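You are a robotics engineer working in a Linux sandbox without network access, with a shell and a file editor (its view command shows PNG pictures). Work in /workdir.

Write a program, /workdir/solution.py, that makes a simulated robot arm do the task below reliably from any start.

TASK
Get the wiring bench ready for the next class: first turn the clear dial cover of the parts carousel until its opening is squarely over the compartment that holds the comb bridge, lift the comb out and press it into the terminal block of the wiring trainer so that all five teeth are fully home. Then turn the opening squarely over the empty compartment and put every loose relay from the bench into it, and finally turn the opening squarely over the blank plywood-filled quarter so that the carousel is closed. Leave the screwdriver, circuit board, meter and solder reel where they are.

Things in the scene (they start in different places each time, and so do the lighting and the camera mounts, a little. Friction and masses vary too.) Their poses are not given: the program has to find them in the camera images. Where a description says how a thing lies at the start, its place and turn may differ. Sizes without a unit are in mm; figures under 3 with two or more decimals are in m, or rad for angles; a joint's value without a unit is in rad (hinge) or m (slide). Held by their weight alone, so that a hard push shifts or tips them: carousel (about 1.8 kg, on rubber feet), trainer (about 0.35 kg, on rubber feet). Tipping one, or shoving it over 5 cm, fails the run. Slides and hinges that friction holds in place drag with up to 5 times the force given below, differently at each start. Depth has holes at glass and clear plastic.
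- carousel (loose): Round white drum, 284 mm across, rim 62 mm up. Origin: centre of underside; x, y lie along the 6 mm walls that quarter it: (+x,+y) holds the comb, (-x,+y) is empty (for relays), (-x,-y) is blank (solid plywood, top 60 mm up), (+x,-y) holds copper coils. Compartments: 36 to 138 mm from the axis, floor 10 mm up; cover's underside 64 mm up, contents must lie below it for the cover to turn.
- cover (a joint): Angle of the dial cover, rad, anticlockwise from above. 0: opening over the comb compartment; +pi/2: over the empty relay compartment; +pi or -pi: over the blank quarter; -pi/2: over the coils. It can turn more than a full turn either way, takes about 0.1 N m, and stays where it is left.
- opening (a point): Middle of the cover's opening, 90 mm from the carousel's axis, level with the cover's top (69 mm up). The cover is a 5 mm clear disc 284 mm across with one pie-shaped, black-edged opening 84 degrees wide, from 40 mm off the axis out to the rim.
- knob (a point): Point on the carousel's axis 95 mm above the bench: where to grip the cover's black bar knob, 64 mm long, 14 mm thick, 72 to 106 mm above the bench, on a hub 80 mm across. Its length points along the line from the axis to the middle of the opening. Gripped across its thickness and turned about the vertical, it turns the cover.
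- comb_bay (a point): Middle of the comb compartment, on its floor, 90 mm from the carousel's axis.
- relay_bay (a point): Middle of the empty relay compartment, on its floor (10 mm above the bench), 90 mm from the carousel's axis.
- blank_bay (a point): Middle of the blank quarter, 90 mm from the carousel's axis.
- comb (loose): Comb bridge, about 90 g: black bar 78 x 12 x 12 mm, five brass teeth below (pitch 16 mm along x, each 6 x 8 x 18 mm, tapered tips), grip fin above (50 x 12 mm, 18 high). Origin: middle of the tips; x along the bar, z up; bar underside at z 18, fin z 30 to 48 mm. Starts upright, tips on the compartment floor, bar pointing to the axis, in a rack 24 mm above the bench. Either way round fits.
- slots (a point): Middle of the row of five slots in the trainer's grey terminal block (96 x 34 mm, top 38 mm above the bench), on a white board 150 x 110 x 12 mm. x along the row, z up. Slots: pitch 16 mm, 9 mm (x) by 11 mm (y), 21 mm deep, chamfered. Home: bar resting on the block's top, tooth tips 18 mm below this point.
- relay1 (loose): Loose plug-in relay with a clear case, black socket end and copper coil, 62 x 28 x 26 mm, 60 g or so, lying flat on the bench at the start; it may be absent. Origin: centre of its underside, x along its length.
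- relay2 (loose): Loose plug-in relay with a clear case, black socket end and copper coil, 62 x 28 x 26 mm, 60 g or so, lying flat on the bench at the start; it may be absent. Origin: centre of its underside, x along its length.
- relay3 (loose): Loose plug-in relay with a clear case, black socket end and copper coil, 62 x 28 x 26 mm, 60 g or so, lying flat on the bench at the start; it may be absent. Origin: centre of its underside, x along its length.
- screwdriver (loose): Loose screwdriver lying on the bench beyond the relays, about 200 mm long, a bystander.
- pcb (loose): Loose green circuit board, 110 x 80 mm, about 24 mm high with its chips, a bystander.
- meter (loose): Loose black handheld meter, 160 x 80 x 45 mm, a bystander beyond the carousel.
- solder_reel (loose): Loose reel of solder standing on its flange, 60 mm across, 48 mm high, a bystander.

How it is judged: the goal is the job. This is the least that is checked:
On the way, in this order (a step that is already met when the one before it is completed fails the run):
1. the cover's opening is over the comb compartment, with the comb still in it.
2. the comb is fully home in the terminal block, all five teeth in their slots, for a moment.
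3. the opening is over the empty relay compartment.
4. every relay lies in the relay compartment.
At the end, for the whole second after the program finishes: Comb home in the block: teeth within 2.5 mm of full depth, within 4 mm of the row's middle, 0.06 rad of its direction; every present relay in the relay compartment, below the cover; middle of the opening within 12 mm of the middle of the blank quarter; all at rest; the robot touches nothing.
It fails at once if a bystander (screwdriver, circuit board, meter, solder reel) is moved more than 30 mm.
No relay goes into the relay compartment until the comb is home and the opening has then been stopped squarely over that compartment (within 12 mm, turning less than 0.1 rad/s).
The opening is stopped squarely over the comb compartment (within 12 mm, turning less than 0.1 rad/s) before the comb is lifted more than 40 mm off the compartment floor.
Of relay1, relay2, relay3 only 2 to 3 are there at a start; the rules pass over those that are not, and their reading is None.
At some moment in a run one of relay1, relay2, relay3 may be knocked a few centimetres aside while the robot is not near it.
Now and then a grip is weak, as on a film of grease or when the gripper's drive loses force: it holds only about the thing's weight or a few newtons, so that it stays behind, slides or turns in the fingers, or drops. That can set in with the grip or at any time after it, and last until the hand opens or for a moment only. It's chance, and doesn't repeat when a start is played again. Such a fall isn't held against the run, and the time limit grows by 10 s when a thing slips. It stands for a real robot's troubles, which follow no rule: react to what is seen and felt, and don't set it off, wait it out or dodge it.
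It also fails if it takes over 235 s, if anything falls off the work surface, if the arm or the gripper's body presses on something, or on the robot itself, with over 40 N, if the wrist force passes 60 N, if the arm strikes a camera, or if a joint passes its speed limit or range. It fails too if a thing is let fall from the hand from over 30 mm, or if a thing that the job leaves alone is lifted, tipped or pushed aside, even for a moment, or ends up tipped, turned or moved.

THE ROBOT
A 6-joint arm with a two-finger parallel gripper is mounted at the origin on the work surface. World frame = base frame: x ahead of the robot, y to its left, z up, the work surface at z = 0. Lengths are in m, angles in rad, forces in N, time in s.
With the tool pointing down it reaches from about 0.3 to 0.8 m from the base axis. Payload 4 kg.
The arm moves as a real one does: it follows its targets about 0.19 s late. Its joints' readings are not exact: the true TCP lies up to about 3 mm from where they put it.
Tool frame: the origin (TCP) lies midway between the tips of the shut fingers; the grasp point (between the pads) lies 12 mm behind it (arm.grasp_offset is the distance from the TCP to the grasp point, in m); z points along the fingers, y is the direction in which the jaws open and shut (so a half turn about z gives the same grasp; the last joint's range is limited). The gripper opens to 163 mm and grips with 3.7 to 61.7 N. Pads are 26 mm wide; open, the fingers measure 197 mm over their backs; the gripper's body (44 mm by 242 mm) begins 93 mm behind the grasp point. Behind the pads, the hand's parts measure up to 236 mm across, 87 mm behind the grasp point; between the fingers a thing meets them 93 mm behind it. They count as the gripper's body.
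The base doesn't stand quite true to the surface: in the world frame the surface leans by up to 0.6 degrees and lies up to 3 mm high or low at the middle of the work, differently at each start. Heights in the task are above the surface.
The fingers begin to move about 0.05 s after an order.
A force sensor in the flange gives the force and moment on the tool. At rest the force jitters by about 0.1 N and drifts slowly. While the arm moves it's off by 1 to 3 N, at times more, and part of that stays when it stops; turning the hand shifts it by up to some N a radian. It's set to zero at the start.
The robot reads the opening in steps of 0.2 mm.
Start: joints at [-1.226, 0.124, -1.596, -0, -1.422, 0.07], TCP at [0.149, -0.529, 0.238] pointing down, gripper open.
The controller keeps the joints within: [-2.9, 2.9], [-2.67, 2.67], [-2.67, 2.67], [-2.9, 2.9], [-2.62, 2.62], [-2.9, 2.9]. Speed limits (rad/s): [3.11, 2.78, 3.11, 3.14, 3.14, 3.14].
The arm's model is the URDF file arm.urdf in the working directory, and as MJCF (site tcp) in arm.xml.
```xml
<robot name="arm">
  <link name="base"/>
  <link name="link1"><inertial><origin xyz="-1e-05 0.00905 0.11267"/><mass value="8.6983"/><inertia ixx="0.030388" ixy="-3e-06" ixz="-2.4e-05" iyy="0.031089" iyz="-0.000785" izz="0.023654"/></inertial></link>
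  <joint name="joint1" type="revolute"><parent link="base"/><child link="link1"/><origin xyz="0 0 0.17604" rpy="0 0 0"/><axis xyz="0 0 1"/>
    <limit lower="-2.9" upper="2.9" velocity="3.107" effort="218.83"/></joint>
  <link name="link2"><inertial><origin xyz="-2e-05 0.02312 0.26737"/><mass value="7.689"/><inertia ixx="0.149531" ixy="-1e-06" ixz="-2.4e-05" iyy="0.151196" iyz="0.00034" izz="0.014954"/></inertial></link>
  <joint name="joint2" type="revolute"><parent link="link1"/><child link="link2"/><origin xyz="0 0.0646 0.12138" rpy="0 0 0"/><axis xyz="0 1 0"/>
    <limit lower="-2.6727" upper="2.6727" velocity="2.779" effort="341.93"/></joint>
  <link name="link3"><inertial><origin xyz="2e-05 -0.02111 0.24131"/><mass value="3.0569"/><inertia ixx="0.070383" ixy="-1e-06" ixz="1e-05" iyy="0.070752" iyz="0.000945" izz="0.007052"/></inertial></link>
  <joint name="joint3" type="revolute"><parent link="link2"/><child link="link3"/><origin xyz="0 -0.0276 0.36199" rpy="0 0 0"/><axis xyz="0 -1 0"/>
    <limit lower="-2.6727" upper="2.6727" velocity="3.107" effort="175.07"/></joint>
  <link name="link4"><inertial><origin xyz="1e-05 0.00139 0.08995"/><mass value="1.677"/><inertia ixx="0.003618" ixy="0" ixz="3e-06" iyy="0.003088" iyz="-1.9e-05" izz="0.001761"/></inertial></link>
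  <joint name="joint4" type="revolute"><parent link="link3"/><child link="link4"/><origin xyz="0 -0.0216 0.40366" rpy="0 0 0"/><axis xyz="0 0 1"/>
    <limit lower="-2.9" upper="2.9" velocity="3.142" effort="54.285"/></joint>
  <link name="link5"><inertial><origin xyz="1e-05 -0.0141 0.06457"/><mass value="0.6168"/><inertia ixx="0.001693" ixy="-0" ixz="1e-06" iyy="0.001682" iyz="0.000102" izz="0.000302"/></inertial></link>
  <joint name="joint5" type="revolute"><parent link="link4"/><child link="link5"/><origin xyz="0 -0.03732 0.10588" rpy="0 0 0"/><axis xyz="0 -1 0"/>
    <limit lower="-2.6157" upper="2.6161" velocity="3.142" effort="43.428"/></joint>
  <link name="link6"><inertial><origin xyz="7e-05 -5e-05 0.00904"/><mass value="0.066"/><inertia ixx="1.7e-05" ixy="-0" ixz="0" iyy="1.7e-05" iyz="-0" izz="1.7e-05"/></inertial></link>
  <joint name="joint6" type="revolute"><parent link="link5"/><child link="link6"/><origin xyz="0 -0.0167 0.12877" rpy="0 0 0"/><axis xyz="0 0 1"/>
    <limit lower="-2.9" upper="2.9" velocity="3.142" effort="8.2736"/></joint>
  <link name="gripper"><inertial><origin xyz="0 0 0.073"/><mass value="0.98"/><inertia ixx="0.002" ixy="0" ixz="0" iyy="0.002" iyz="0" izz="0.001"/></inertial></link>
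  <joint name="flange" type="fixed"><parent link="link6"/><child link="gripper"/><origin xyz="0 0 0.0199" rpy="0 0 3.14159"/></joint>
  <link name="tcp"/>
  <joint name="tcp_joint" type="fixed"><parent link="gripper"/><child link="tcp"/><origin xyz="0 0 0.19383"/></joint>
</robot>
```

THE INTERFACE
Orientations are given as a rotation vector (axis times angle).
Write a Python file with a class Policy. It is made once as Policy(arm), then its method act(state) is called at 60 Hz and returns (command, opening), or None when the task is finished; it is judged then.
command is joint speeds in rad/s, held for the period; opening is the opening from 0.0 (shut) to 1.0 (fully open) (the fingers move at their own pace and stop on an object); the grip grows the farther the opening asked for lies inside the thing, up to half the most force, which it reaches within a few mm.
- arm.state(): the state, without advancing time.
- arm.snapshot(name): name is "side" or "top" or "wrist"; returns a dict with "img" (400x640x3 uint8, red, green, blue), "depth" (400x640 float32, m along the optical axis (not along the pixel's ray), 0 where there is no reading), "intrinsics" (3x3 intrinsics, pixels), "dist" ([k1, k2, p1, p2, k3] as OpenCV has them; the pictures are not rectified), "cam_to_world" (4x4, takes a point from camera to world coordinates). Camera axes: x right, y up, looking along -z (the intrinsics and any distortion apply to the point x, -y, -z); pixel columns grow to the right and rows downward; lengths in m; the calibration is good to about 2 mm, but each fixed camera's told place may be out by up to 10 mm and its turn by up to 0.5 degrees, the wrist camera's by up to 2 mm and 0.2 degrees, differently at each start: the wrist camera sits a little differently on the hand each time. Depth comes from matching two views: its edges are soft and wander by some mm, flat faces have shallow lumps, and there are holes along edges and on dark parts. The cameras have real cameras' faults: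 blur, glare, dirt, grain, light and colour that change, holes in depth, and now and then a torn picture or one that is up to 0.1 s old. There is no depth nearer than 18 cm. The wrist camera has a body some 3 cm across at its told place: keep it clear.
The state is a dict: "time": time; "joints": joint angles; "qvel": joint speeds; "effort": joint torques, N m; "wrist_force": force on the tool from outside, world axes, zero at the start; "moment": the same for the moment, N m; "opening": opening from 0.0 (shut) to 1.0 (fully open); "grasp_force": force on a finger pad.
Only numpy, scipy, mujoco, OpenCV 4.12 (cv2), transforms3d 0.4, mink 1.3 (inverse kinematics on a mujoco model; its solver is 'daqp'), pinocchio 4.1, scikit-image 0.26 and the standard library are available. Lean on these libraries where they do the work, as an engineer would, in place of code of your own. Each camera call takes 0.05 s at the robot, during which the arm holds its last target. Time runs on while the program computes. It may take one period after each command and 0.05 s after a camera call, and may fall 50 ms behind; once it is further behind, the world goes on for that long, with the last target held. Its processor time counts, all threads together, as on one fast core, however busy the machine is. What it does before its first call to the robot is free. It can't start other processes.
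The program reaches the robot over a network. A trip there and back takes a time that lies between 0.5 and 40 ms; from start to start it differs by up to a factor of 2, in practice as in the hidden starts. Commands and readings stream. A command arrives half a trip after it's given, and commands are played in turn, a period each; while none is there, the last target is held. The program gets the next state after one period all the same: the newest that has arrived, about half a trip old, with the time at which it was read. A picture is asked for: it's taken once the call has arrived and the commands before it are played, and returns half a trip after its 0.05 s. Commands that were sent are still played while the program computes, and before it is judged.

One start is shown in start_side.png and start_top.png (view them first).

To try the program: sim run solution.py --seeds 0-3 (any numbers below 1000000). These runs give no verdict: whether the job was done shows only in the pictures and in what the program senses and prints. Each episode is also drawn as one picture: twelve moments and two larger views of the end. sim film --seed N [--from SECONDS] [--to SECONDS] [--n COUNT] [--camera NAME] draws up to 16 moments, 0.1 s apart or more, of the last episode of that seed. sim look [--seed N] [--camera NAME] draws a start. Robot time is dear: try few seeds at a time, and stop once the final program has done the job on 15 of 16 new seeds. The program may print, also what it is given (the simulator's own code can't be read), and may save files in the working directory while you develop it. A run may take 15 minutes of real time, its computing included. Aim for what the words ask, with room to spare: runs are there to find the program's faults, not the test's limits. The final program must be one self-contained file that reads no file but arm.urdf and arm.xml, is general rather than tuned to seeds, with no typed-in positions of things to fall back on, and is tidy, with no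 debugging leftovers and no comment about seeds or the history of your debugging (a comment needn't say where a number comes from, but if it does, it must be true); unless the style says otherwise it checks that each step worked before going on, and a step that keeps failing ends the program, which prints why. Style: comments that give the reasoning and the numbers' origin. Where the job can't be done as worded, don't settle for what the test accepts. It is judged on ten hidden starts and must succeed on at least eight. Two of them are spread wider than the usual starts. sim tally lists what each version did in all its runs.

View /workdir/start_side.png

View /workdir/start_top.png

```bash
cd /workdir; ls -la; cat arm.xml; sim --help; nproc; python -V
```

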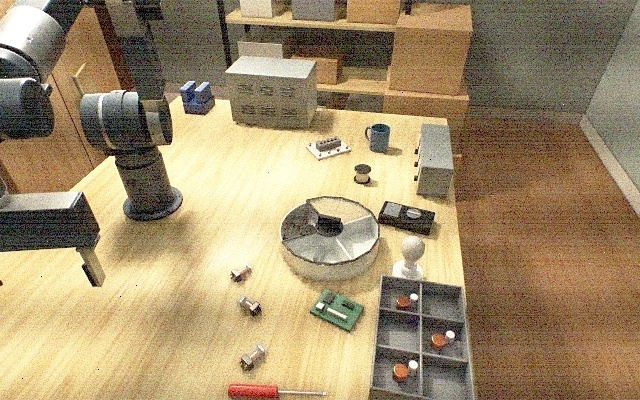

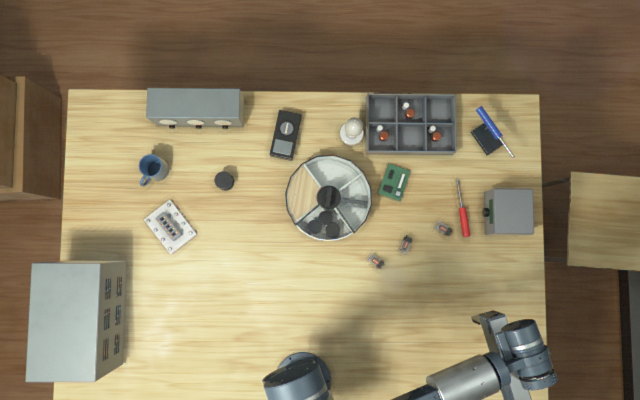

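```text
total 944
drwxr-xr-x  3 agent agent   4096 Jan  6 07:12 .
drwxr-xr-x 23 root  root    4096 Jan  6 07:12 ..
-rw-r--r--  1 agent agent   3061 Jan  1  1970 arm.urdf
-rw-r--r--  1 agent agent   2092 Jan  1  1970 arm.xml
drwxr-xr-x  2 agent agent   4096 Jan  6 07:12 pics
-rw-r--r--  1 agent agent 627654 Jan  1  1970 start_side.png
-rw-r--r--  1 agent agent 312787 Jan  1  1970 start_top.png
<mujoco model="arm">
  <compiler angle="radian" eulerseq="XYZ"/>
  <worldbody>
    <body name="link1" pos="0 0 0.17604" euler="0 0 0">
      <joint name="joint1" axis="0 0 1" range="-2.9 2.9" armature="6.97"/>
      <inertial pos="-1e-05 0.00905 0.11267" mass="8.6983" fullinertia="0.030388 0.031089 0.023654 -3e-06 -2.4e-05 -0.000785"/>
      <body name="link2" pos="0 0.0646 0.12138" euler="0 0 0">
        <joint name="joint2" axis="0 1 0" range="-2.6727 2.6727" armature="19"/>
        <inertial pos="-2e-05 0.02312 0.26737" mass="7.689" fullinertia="0.149531 0.151196 0.014954 -1e-06 -2.4e-05 0.00034"/>
        <body name="link3" pos="0 -0.0276 0.36199" euler="0 0 0">
          <joint name="joint3" axis="0 -1 0" range="-2.6727 2.6727" armature="6.48"/>
          <inertial pos="2e-05 -0.02111 0.24131" mass="3.0569" fullinertia="0.070383 0.070752 0.007052 -1e-06 1e-05 0.000945"/>
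          <body name="link4" pos="0 -0.0216 0.40366" euler="0 0 0">
            <joint name="joint4" axis="0 0 1" range="-2.9 2.9" armature="0.36"/>
            <inertial pos="1e-05 0.00139 0.08995" mass="1.677" fullinertia="0.003618 0.003088 0.001761 0 3e-06 -1.9e-05"/>
            <body name="link5" pos="0 -0.03732 0.10588" euler="0 0 0">
              <joint name="joint5" axis="0 -1 0" range="-2.6157 2.6161" armature="0.337"/>
              <inertial pos="1e-05 -0.0141 0.06457" mass="0.6168" fullinertia="0.001693 0.001682 0.000302 -0 1e-06 0.000102"/>
              <body name="link6" pos="0 -0.0167 0.12877" euler="0 0 0">
                <joint name="joint6" axis="0 0 1" range="-2.9 2.9" armature="0.021"/>
                <inertial pos="7e-05 -5e-05 0.00904" mass="0.066" fullinertia="1.7e-05 1.7e-05 1.7e-05 -0 0 -0"/>
                <body name="gripper" pos="0 0 0.0199" euler="0 0 3.14159">
                  <inertial pos="0 0 0.073" mass="0.98" diaginertia="0.002 0.002 0.001"/>
                  <site name="tcp" pos="0 0 0.19383"/>
                </body>
              </body>
            </body>
          </body>
        </body>
      </body>
    </body>
  </worldbody>
</mujoco>usage: sim [-h] {run,look,film,tally} ...

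positional arguments:
  {run,look,film,tally}

options:
  -h, --help            show this help message and exit
4
Python 3.13.15
```

```bash
cd /workdir; sim run --help; sim look --help; sim film --help; sim tally --help; for s in 1 2 3 4 5 6; do sim look --seed $s --camera top; done; sim look --seed 1 --camera wrist; ls pics
```

```text
usage: sim run [-h] [--seeds SEEDS] [--film] program

positional arguments:
  program

options:
  -h, --help     show this help message and exit
  --seeds SEEDS
  --film
usage: sim look [-h] [--seed SEED] [--camera CAMERA]

options:
  -h, --help       show this help message and exit
  --seed SEED
  --camera CAMERA
usage: sim film [-h] [--seed SEED] [--from START] [--to STOP] [--n N]
                [--camera CAMERA]

options:
  -h, --help       show this help message and exit
  --seed SEED
  --from START
  --to STOP
  --n N
  --camera CAMERA
usage: sim tally [-h] [program]

positional arguments:
  program

options:
  -h, --help  show this help message and exit
picture: /workdir/pics/look_1.png
picture: /workdir/pics/look_2.png
picture: /workdir/pics/look_3.png
picture: /workdir/pics/look_4.png
picture: /workdir/pics/look_5.png
picture: /workdir/pics/look_6.png
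picture: /workdir/pics/look_7.png
look_1.png
look_2.png
look_3.png
look_4.png
look_5.png
look_6.png
look_7.png
```

```bash
cd /workdir; python -c "
import cv2,numpy as np
im=[cv2.imread(f'pics/look_{i}.png') for i in range(1,8)]
print([i.shape for i in im])
cv2.imwrite('m.png',np.vstack([np.hstack(im[0:2]),np.hstack(im[2:4]),np.hstack(im[4:6])]))"
```

View /workdir/m.png

View /workdir/pics/look_7.png

```text
[(400, 640, 3), (400, 640, 3), (400, 640, 3), (400, 640, 3), (400, 640, 3), (400, 640, 3), (400, 640, 3)]
```

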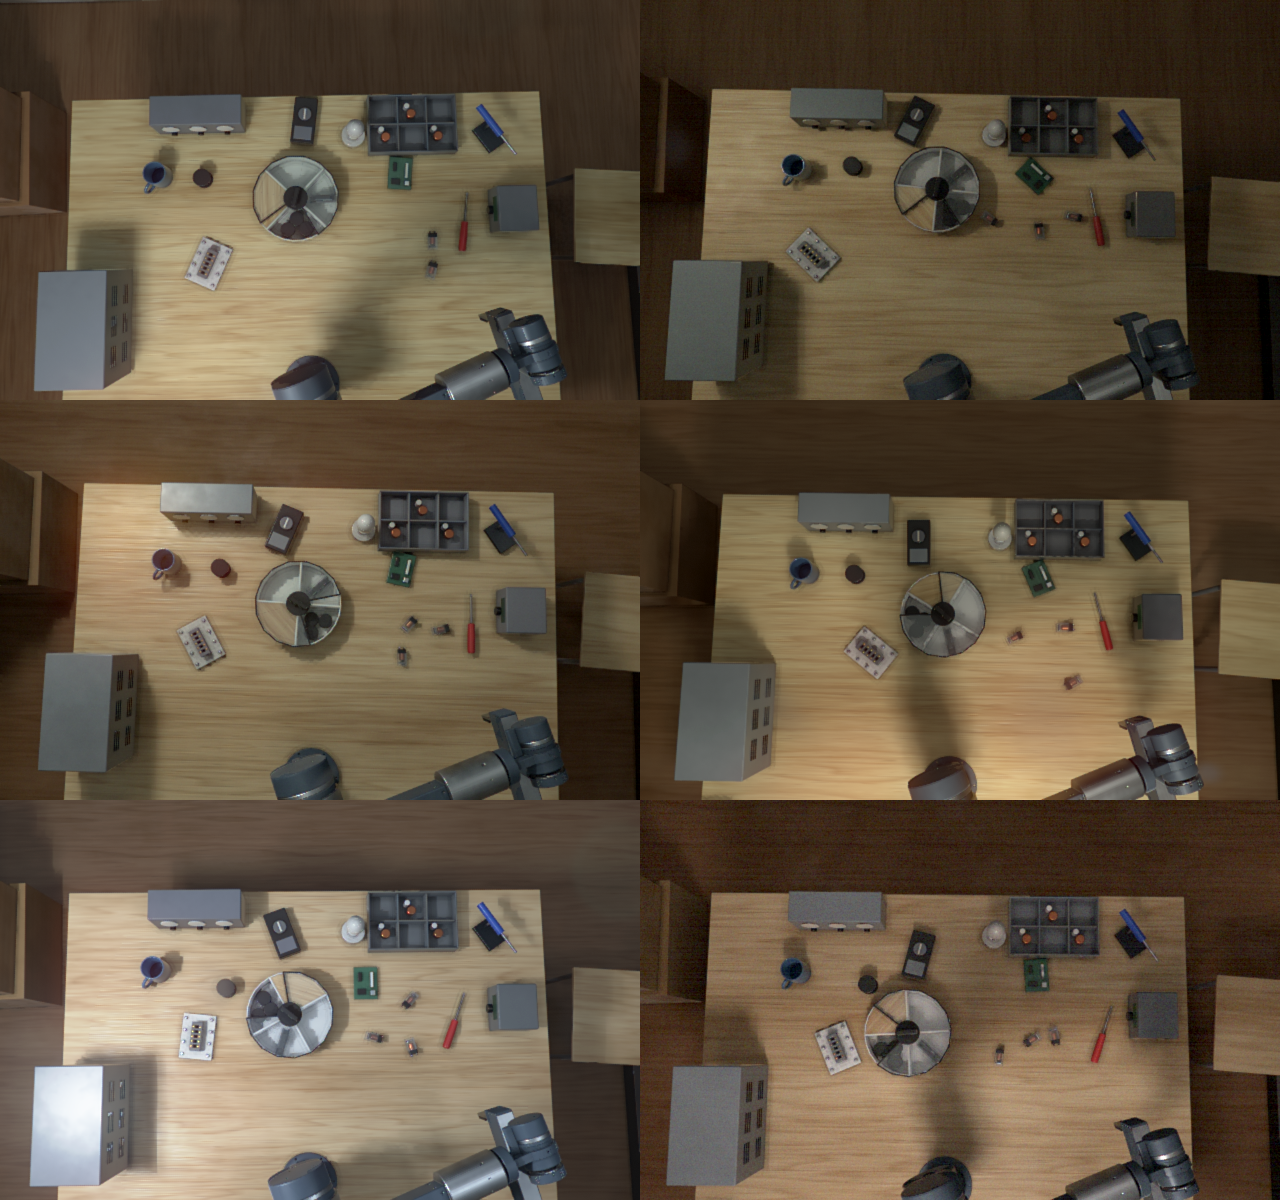

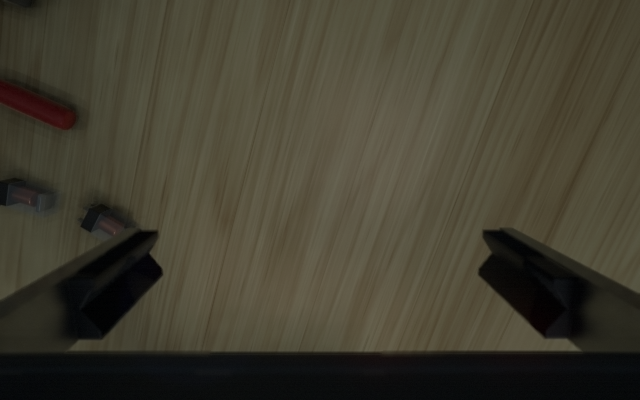

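```bash
cd /workdir; mkdir -p dev data; cat > dev/p0.py <<'E'
import numpy as np, pickle, mujoco
np.set_printoptions(precision=4,suppress=True)
class Policy:
    def __init__(s,arm):
        s.arm=arm
        st=arm.state(); print(st, arm.grasp_offset, [a for a in dir(arm) if a[0]!='_'])
        m=mujoco.MjModel.from_xml_path('arm.xml'); d=mujoco.MjData(m); d.qpos[:]=st['joints']; mujoco.mj_kinematics(m,d)
        T=np.eye(4);T[:3,:3]=d.site_xmat[0].reshape(3,3);T[:3,3]=d.site_xpos[0];print(T)
        o={}
        for n in ['top','side','wrist']:
            c=arm.snapshot(n);o[n]=c;print(n,c['intrinsics'],c['dist'],c['cam_to_world'],sep='\n')
        print(np.linalg.inv(T)@c['cam_to_world'])
        pickle.dump(o,open('data/s0.pkl','wb'))
    def act(s,st): return None
E
sim run dev/p0.py --seeds 1
```

```text
seed 1: ran (1.45 s)
  peaks (forces smoothed over 0.04 s; joint_speed as a share of its limit): {'wrist_N': 0.03, 'joint_speed': 0.0}
  printed:
    {'time': 0.0, 'joints': array([-1.2257,  0.1243, -1.597 ,  0.    , -1.4218,  0.0703]), 'qvel': array([-0.0006,  0.0007, -0.0027, -0.0003,  0.0035,  0.0028]), 'effort': array([  0.239 , -37.1802,  23.5215,  -0.8292,   0.0198,   0.0197]), 'wrist_force': array([0., 0., 0.]), 'moment': array([0.0073, 0.0049, 0.0027]), 'grasp_force': 0.0, 'opening': 0.9998530492285085} 0.0115 ['Unreachable', 'grasp_offset', 'snapshot', 'state']
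    [[ 0.2713 -0.9625 -0.0005  0.1491]
     [-0.9625 -0.2713  0.0015 -0.5289]
     [-0.0016  0.0001 -1.      0.2377]
     [ 0.      0.      0.      1.    ]]
    top
    [[509.7778   0.     316.7556]
     [  0.     509.5444 202.7556]
     [  0.       0.       1.    ]]
    [0. 0. 0. 0. 0.]
    [[-0.02    0.9949 -0.0991  0.4179]
     [-0.9998 -0.0205 -0.0041 -0.0205]
     [-0.0061  0.099   0.9951  1.7316]
     [ 0.      0.      0.      1.    ]]
    side
    [[398.4   0.  318. ]
     [  0.  398.4 207.5]
     [  0.    0.    1. ]]
    [0.0368 0.     0.     0.     0.    ]
    [[ 0.99   -0.0634  0.1262  0.7351]
     [ 0.1376  0.6352 -0.76   -0.8948]
     [-0.032   0.7697  0.6376  0.8093]
     [ 0.      0.      0.      1.    ]]
    wrist
    [[362.8583   0.     312.625 ]
     [  0.     361.925  201.8   ]
     [  0.       0.       1.    ]]
    [-0.0527  0.0588  0.0007  0.0004 -0.0192]
    [[-0.9623  0.2645  0.0628  0.1721]
     [-0.2718 -0.9369 -0.22   -0.5917]
     [ 0.0007 -0.2288  0.9735  0.4109]
     [ 0.      0.      0.      1.    ]]
    [[ 0.0005  0.9738  0.2272  0.0664]
     [ 1.     -0.0004 -0.0007 -0.0051]
     [-0.0006  0.2272 -0.9738 -0.1734]
     [ 0.      0.      0.      1.    ]]
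1 run
```

```bash
cd /workdir; cat > dev/u.py <<'E'
import numpy as np, cv2, pickle
def cloud(c):
    K=c['intrinsics'];h,w=c['depth'].shape
    uv=np.stack(np.meshgrid(np.arange(w),np.arange(h)),-1).reshape(-1,1,2).astype(np.float64)
    n=cv2.undistortPoints(uv,K,np.array(c['dist'])).reshape(h,w,2)
    d=c['depth'];P=np.dstack([n[...,0]*d,-n[...,1]*d,-d]);T=c['cam_to_world']
    P=P@T[:3,:3].T+T[:3,3];P[d==0]=np.nan
    return P
def zim(z,lo=-0.01,hi=0.11):
    o=cv2.applyColorMap(np.uint8(np.clip(np.nan_to_num((z-lo)/(hi-lo)),0,1)*255),cv2.COLORMAP_TURBO);o[np.isnan(z)]=0;return o
E
python -c "
import sys;sys.path.append('dev')
from u import *
o=pickle.load(open('data/s0.pkl','rb'))
cv2.imwrite('m.png',np.vstack([np.hstack([c['img'][...,::-1],zim(cloud(c)[...,2])]) for c in o.values()]))
P=cloud(o['top'])
for p in [(198,296),(263,208),(238,432),(210,515),(320,80),(125,410),(132,353),(110,200),(178,155),(95,300)]: print(p,P[p])
"
```

View /workdir/m.png

```text
(198, 296) [0.59856858 0.05328391 0.08756596]
(263, 208) [0.39391907 0.34985118 0.03748648]
(238, 432) [nan nan nan]
(210, 515) [ 0.54484721 -0.65261665  0.08907312]
(320, 80) [0.24158259 0.67181128 0.24637165]
(125, 410) [ 0.85165374 -0.33958346  0.01065166]
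(132, 353) [ 0.80062505 -0.13383081  0.13843247]
(110, 200) [0.88662673 0.35693565 0.12589777]
(178, 155) [ 0.68793779  0.54190888 -0.00361908]
(95, 300) [nan nan nan]
```

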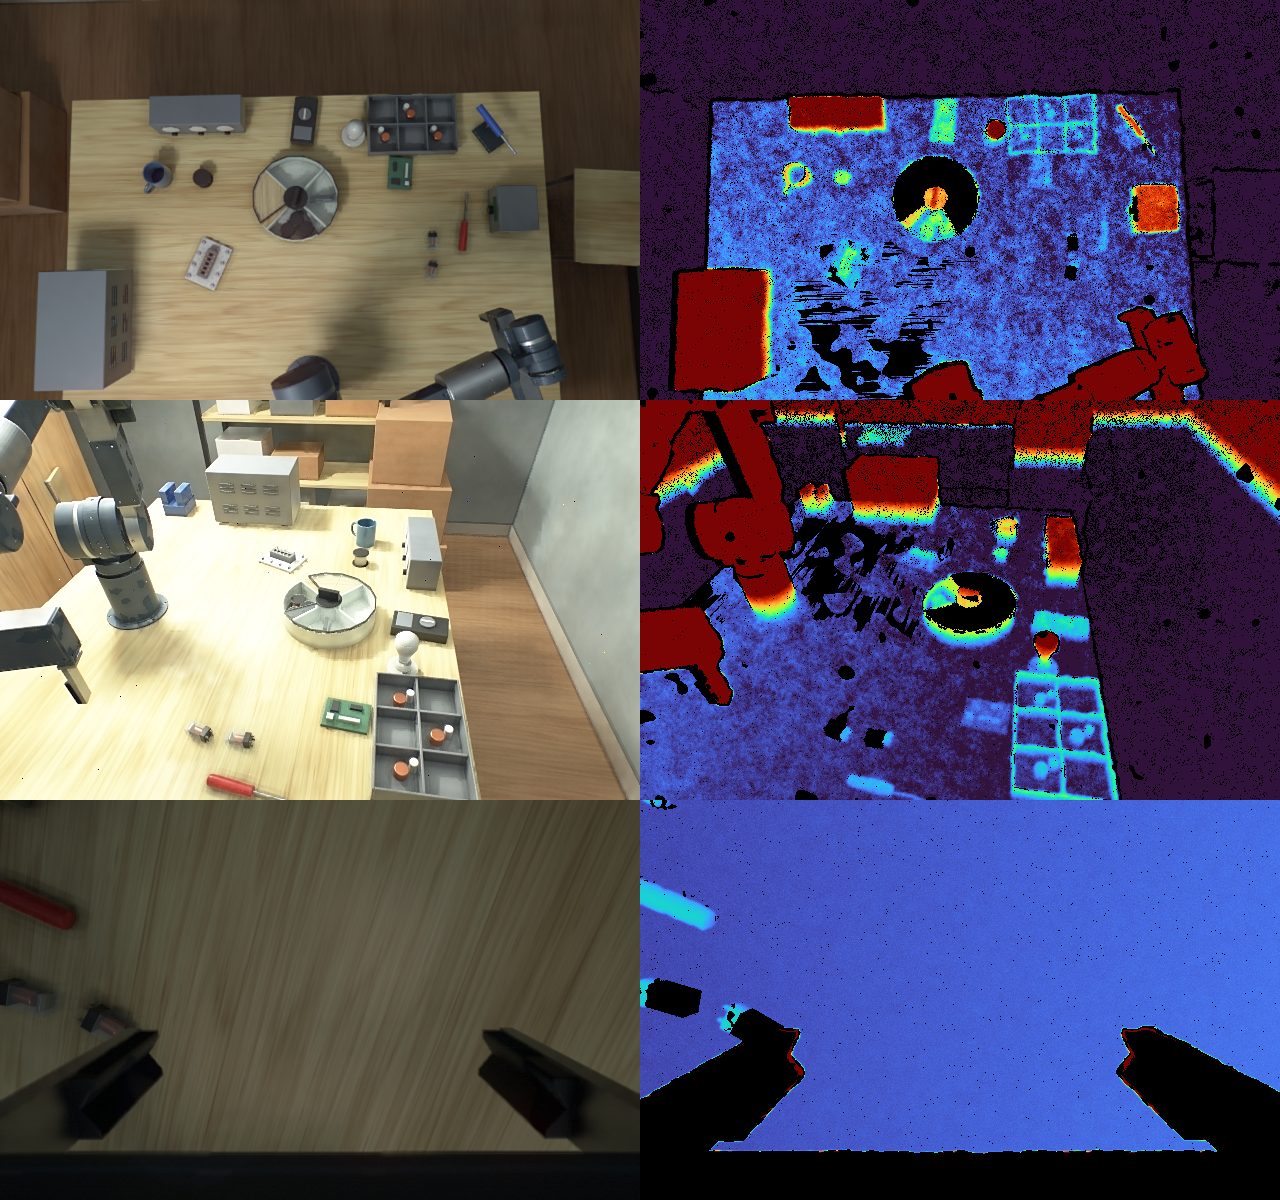

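```bash
cd /workdir; cat > dev/p1.py <<'E'
import numpy as np, pickle, mujoco, mink, cv2, time, os
from scipy.spatial.transform import Rotation as Rot
from scipy import ndimage as ndi
np.set_printoptions(precision=4,suppress=True)
DT=1/60
def down(yaw): return Rot.from_euler('z',yaw).as_matrix()@np.diag([1.,-1,-1])
def cloud(c):
    K=c['intrinsics'];h,w=c['depth'].shape
    uv=np.stack(np.meshgrid(np.arange(w),np.arange(h)),-1).reshape(-1,1,2).astype(np.float64)
    n=cv2.undistortPoints(uv,K,np.array(c['dist'])).reshape(h,w,2)
    return np.dstack([n[...,0],-n[...,1],-np.ones((h,w))])@c['cam_to_world'][:3,:3].T
class Policy:
    def __init__(s,arm):
        s.arm=arm; s.m=mujoco.MjModel.from_xml_path('arm.xml'); s.cfg=mink.Configuration(s.m)
        s.task=mink.FrameTask('tcp','site',1.0,0.5)
        s.st=arm.state(); s.q=s.st['joints'].copy(); s.op=1.0; s.g=s.run(); s.log=[]; s.shots=[]
    def fk(s,q):
        s.cfg.update(q); return s.cfg.get_transform_frame_to_world('tcp','site').as_matrix()
    def ik(s,p,R,q,n=2):
        s.cfg.update(q); T=np.eye(4);T[:3,:3]=R;T[:3,3]=p
        s.task.set_target(mink.SE3.from_matrix(T))
        for _ in range(n): s.cfg.integrate_inplace(mink.solve_ik(s.cfg,[s.task],1.0,'daqp',1e-9),1.0)
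        return s.cfg.q.copy()
    def act(s,st):
        s.st=st
        try: q=next(s.g)
        except StopIteration:
            pickle.dump((s.shots,s.log),open(f'data/d1_{len(os.listdir("data"))}.pkl','wb')); return None
        v=(q-s.q)/DT; s.q=q; s.log.append((st,q,s.op)); return v,s.op
    def move(s,p,yaw,T=None):
        q1=s.q.copy(); T0=s.fk(q1); y0=np.arctan2(T0[1,0],T0[0,0])
        for a in np.linspace(0,1,15): q1=s.ik(T0[:3,3]+a*(np.array(p)-T0[:3,3]),down(y0+a*(yaw-y0)),q1)
        q0=s.q.copy(); T=T or max(0.6,np.abs(q1-q0).max()/0.9)
        for a in np.linspace(0,1,int(T/DT)): yield q0+(q1-q0)*(a**3*(10-15*a+6*a*a))
    def wait(s,t):
        for _ in range(int(t/DT)): yield s.q
    def shot(s,p,yaw,name):
        yield from s.move(p,yaw); yield from s.wait(0.6)
        c=s.arm.snapshot('wrist'); c['tcp']=s.fk(s.st['joints']); c['name']=name; s.shots.append(c)
        print(name,c['tcp'][:3,3]-p)
    def run(s):
        c=s.arm.snapshot('top'); c['name']='top'; s.shots.append(c)
        R=cloud(c); o=c['cam_to_world'][:3,3]; P=o+R*c['depth'][...,None]; G=o+R*((0.069-o[2])/R[...,2])[...,None]
        hole=(c['depth']==0)&(abs(G[...,0]-.55)<.3)&(abs(G[...,1])<.35)
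        yy,xx=np.mgrid[-45:46,-45:46]; rr=np.hypot(xx,yy)
        k=((rr<41)&(rr>14))*1.; i=np.unravel_index(cv2.filter2D(hole*1.,-1,k).argmax(),hole.shape); C=G[i][:2]
        m=(c['depth']>0)&(P[...,2]>0.02)&(P[...,2]<0.05)&(P[...,0]>.3)&(P[...,0]<.6)&(P[...,1]>.15)&(P[...,1]<.52)&(np.linalg.norm(P[...,:2]-C,axis=2)>.16)
        i=np.unravel_index(ndi.gaussian_filter(m*1.,6).argmax(),m.shape); Tr=G[i][:2]; print(C,Tr)
        yield from s.shot([.42,-.3,.26],-0.6,'relays')
        yield from s.shot([.45,-.3,.16],0,'relays')
        yield from s.shot([*C,.24],0,'car')
        yield from s.shot([*C,.15],0,'car')
        yield from s.shot([*C,.15],1.57,'car')
        yield from s.shot([*Tr,.2],1.57,'tr')
        yield from s.shot([*Tr,.08],1.57,'tr')
        s.op=0.08
        yield from s.shot([*Tr,.08],0,'tr')
E
sim run dev/p1.py --seeds 1-3; ls data
```

```text
seed 1: ran (14.04 s)
  peaks (forces smoothed over 0.04 s; joint_speed as a share of its limit): {'wrist_N': 3.75, 'joint_speed': 0.53}
  printed:
    [0.6072 0.054 ] [0.3977 0.3495]
    relays [-0.0001 -0.0013  0.0009]
    relays [ 0.0007 -0.0005  0.0018]
    car [ 0.0004 -0.0013  0.0007]
    car [0.0008 0.0001 0.0012]
    car [0.0007 0.0001 0.0009]
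    tr [ 0.0013 -0.0004 -0.0003]
    tr [0.0009 0.0009 0.0018]
    tr [0.0006 0.0006 0.0008]
seed 2: ran (14.13 s)
  peaks (forces smoothed over 0.04 s; joint_speed as a share of its limit): {'wrist_N': 4.17, 'joint_speed': 0.53}
  printed:
    [0.6532 0.032 ] [0.4205 0.4339]
    relays [-0.0001 -0.0013  0.0007]
    relays [ 0.0007 -0.0005  0.0017]
    car [ 0.0002 -0.0016  0.0008]
    car [0.0009 0.     0.0015]
    car [0.0006 0.0002 0.0009]
    tr [ 0.0014 -0.0003  0.0005]
    tr [0.0008 0.0009 0.002 ]
    tr [0.0005 0.0006 0.0009]
seed 3: ran (14.07 s, 0.06 s of it while the program computed)
  peaks (forces smoothed over 0.04 s; joint_speed as a share of its limit): {'wrist_N': 3.73, 'joint_speed': 0.53}
  printed:
    [0.5705 0.0548] [0.4451 0.3684]
    relays [-0.0001 -0.0013  0.0009]
    relays [ 0.0007 -0.0005  0.0018]
    car [ 0.0004 -0.0012  0.0004]
    car [0.0009 0.0001 0.0012]
    car [0.0007 0.0001 0.0009]
    tr [ 0.0012 -0.0008  0.0003]
    tr [0.001  0.0009 0.002 ]
    tr [0.0006 0.0005 0.0009]
seed 1 drawn, picture: /workdir/pics/film_4_1.png
seed 2 drawn, picture: /workdir/pics/film_4_2.png
seed 3 drawn, picture: /workdir/pics/film_4_3.png
3 run
d1_1.pkl
d1_2.pkl
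d1_3.pkl
s0.pkl
```

```bash
cd /workdir; python -c "
import sys;sys.path.append('dev')
from u import *
S,L=pickle.load(open('data/d1_1.pkl','rb'))
r=[np.hstack([c['img'][...,::-1],zim(cloud(c)[...,2])]) for c in S[1:]]
cv2.imwrite('m.png',np.vstack(r[:4]));cv2.imwrite('m2.png',np.vstack(r[4:]))
import matplotlib
" ; python -c "
import pickle,numpy as np
np.set_printoptions(precision=4,suppress=True,linewidth=200)
S,L=pickle.load(open('/workdir/data/d1_1.pkl','rb'))
for st,q,op in L[0:330:8]: print(round(st['time'],2),(st['joints']-q)*1000,st['wrist_force'],st['opening'])
print(L[-1][0])"
```

View /workdir/m.png

View /workdir/m2.png

```text
0.0 [0. 0. 0. 0. 0. 0.] [0. 0. 0.] 0.9998530492285085
0.18 [-30.5615   4.5588   2.7902  -0.0012   1.7018   0.6819] [-0.2211 -0.2217  0.2046] 0.9998530492285085
0.32 [-155.8884   24.879    15.902    -0.0196    9.5536    4.0166] [-3.4533 -1.0694 -1.2093] 0.9998530492285085
0.45 [-280.3073   44.8204   29.1111   -0.0125   16.89      6.8565] [-1.9157 -3.289  -1.8387] 0.9998530492285085
0.58 [-290.8541   45.9028   29.7612    0.0414   17.85      7.1303] [ 2.1017 -0.8655  0.3082] 0.9998530492285085
0.72 [-175.9902   27.1391   19.2291    0.084    11.9472    4.6888] [3.4572 1.8721 1.6094] 0.9998530492285085
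0.85 [-53.606    7.5001   8.0096   0.0752   5.3273   2.0573] [1.7738 3.0309 0.3755] 0.9998530492285085
0.98 [-11.6889   1.6648   4.2436   0.0607   2.6502   0.9416] [0.2441 1.7372 1.2704] 0.9998530492285085
1.12 [-5.3201  1.5     2.6943  0.0378  1.1713  0.4163] [0.1481 0.2102 0.7126] 0.9998530492285085
1.25 [-4.0623  1.2209  1.8159  0.0504  0.5687  0.1919] [-0.1089  0.7375  0.5287] 0.9998530492285085
1.38 [-2.4887  0.3141  1.4899  0.051   0.313   0.0943] [0.4368 0.6147 0.1653] 0.9998530492285085
1.57 [-2.3171 -6.5426  4.6694  0.0552 -9.4929 28.1097] [0.1419 0.7037 0.0726] 0.9998530492285085
1.7 [ -8.7312 -40.0856  21.443    0.0653 -58.6654 159.3309] [-0.7425  0.7313  0.7243] 0.9998530492285085
1.83 [-14.4857 -69.3298  36.2207   0.0404 -95.855  269.95  ] [0.9351 1.1581 0.7219] 0.9998530492285085
1.97 [-12.1929 -57.4136  29.7105   0.0238 -81.2998 229.8484] [0.2832 2.5048 0.6662] 0.9998530492285085
2.1 [ -4.8058 -21.6832  10.6726   0.0492 -35.3217  96.5283] [ 0.4249  2.047  -1.4868] 0.9998530492285085
2.23 [ -1.2147  -5.4739   2.3601   0.0442 -12.6464  28.5804] [-0.8968  2.8321 -0.6459] 0.9998530492285085
2.37 [-0.3944 -4.0399  1.774   0.0542 -4.4884  7.5754] [-0.7559  2.2888  0.392 ] 0.9998530492285085
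2.5 [-0.2797 -3.6118  1.7786  0.0594 -1.7807  1.8829] [-0.7077  2.044  -0.2304] 0.9998530492285085
2.63 [-0.1757 -2.0516  1.7799  0.0451 -0.7978  0.4331] [-0.3793  1.8234  0.0516] 0.9998530492285085
2.83 [-10.0922  -5.0188  -6.5103   0.0402   3.1187  -9.9693] [-0.3505  1.7927  0.3428] 0.9998530492285085
2.96 [-115.1059  -50.2249  -91.3671    0.028    41.4047 -111.8163] [-2.6153 -0.0803 -0.6877] 0.9998530492285085
3.09 [-259.7917 -113.4815 -205.4081   -0.0086   88.2077 -247.616 ] [-3.1331 -0.3394 -1.0591] 0.9998530492285085
3.23 [-291.4784 -126.0942 -225.7745    0.0043   99.5646 -279.4429] [ 0.4366 -2.3975 -0.6013] 0.9998530492285085
3.36 [-173.1804  -72.0784 -131.8238    0.0736   63.0842 -173.5045] [1.481  2.7752 1.7868] 0.9998530492285085
3.49 [-47.6819 -16.6366 -37.3507   0.0988  23.6074 -60.0049] [-0.0904  5.3739  0.7826] 0.9998530492285085
3.62 [ -8.0438  -1.6295 -10.4206   0.058    8.4998 -17.3407] [-0.2782  1.9503 -0.2119] 0.9998530492285085
3.76 [-4.0662 -1.3952 -5.6128  0.029   2.938  -4.7482] [-1.0504  1.7808 -0.1423] 0.9998530492285085
3.89 [-3.931  -1.4074 -2.2448  0.0309  1.2371 -1.3191] [-0.4076  2.0294  0.0932] 0.9998530492285085
4.03 [-2.5439 -1.4238 -0.337   0.0457  0.5758 -0.3808] [-0.2891  1.4354 -0.4825] 0.9998530492285085
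4.21 [ -0.8934  -5.0632  10.4097   0.0593 -13.3499  -0.1081] [-0.5153  1.8001  0.3842] 0.9998530492285085
4.34 [ -0.3467 -18.8227  49.7627   0.0423 -61.9467  -0.0649] [0.1397 1.9973 1.6652] 0.9998530492285085
4.47 [ -0.1231 -26.1327  69.4426   0.0544 -85.3851  -0.0242] [-1.1821  3.06    2.2506] 0.9998530492285085
4.61 [ -0.1077 -16.3078  44.6861   0.0367 -58.4837  -0.0198] [0.1314 0.5744 0.5947] 0.9998530492285085
4.74 [ -0.089   -3.6137  13.5396   0.0367 -20.5974  -0.031 ] [ 0.0413  1.9001 -0.4683] 0.9998530492285085
4.88 [-0.0903 -0.9528  5.416   0.0334 -6.1407 -0.0235] [0.1949 1.6282 0.51  ] 0.9998530492285085
5.01 [-0.1025 -0.9413  4.4345  0.0652 -1.8492 -0.029 ] [-0.2614  1.808   0.0713] 0.9998530492285085
5.14 [-0.083  -0.964   2.6393  0.0485 -0.6117 -0.0233] [-0.3821  1.7785  0.5768] 0.9998530492285085
5.28 [-0.1006 -0.9584  1.7461  0.0604 -0.2275 -0.0384] [-0.4456  1.7455  0.6215] 0.9998530492285085
5.46 [-0.0716 -0.9467  1.4031  0.0455 -0.0586  6.4987] [-0.3308  2.1422  0.4505] 0.9998530492285085
5.59 [-0.0827 -0.9642  1.2619  0.0398 -0.017  40.7915] [-0.8367  2.3792  0.4825] 0.9998530492285085
5.72 [-0.0994 -0.9588  1.2125  0.028   0.0027 99.9338] [0.0446 1.7409 0.9938] 0.9998530492285085
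{'time': 12.7583, 'joints': array([ 0.865 ,  0.392 , -1.6005,  0.0001, -1.1474,  0.865 ]), 'qvel': array([ 0.0013,  0.0018, -0.0046,  0.0004,  0.0029, -0.0006]), 'effort': array([  8.4331, -26.9132,  14.3744,  -2.8598,   1.3025,   0.2426]), 'wrist_force': array([-0.3275,  1.556 ,  0.4707]), 'moment': array([-0.019 , -0.0065, -0.0025]), 'grasp_force': 0.0, 'opening': 0.08023512123438648}
Traceback (most recent call last):
  File "<string>", line 7, in <module>
    import matplotlib
ModuleNotFoundError: No module named 'matplotlib'
```

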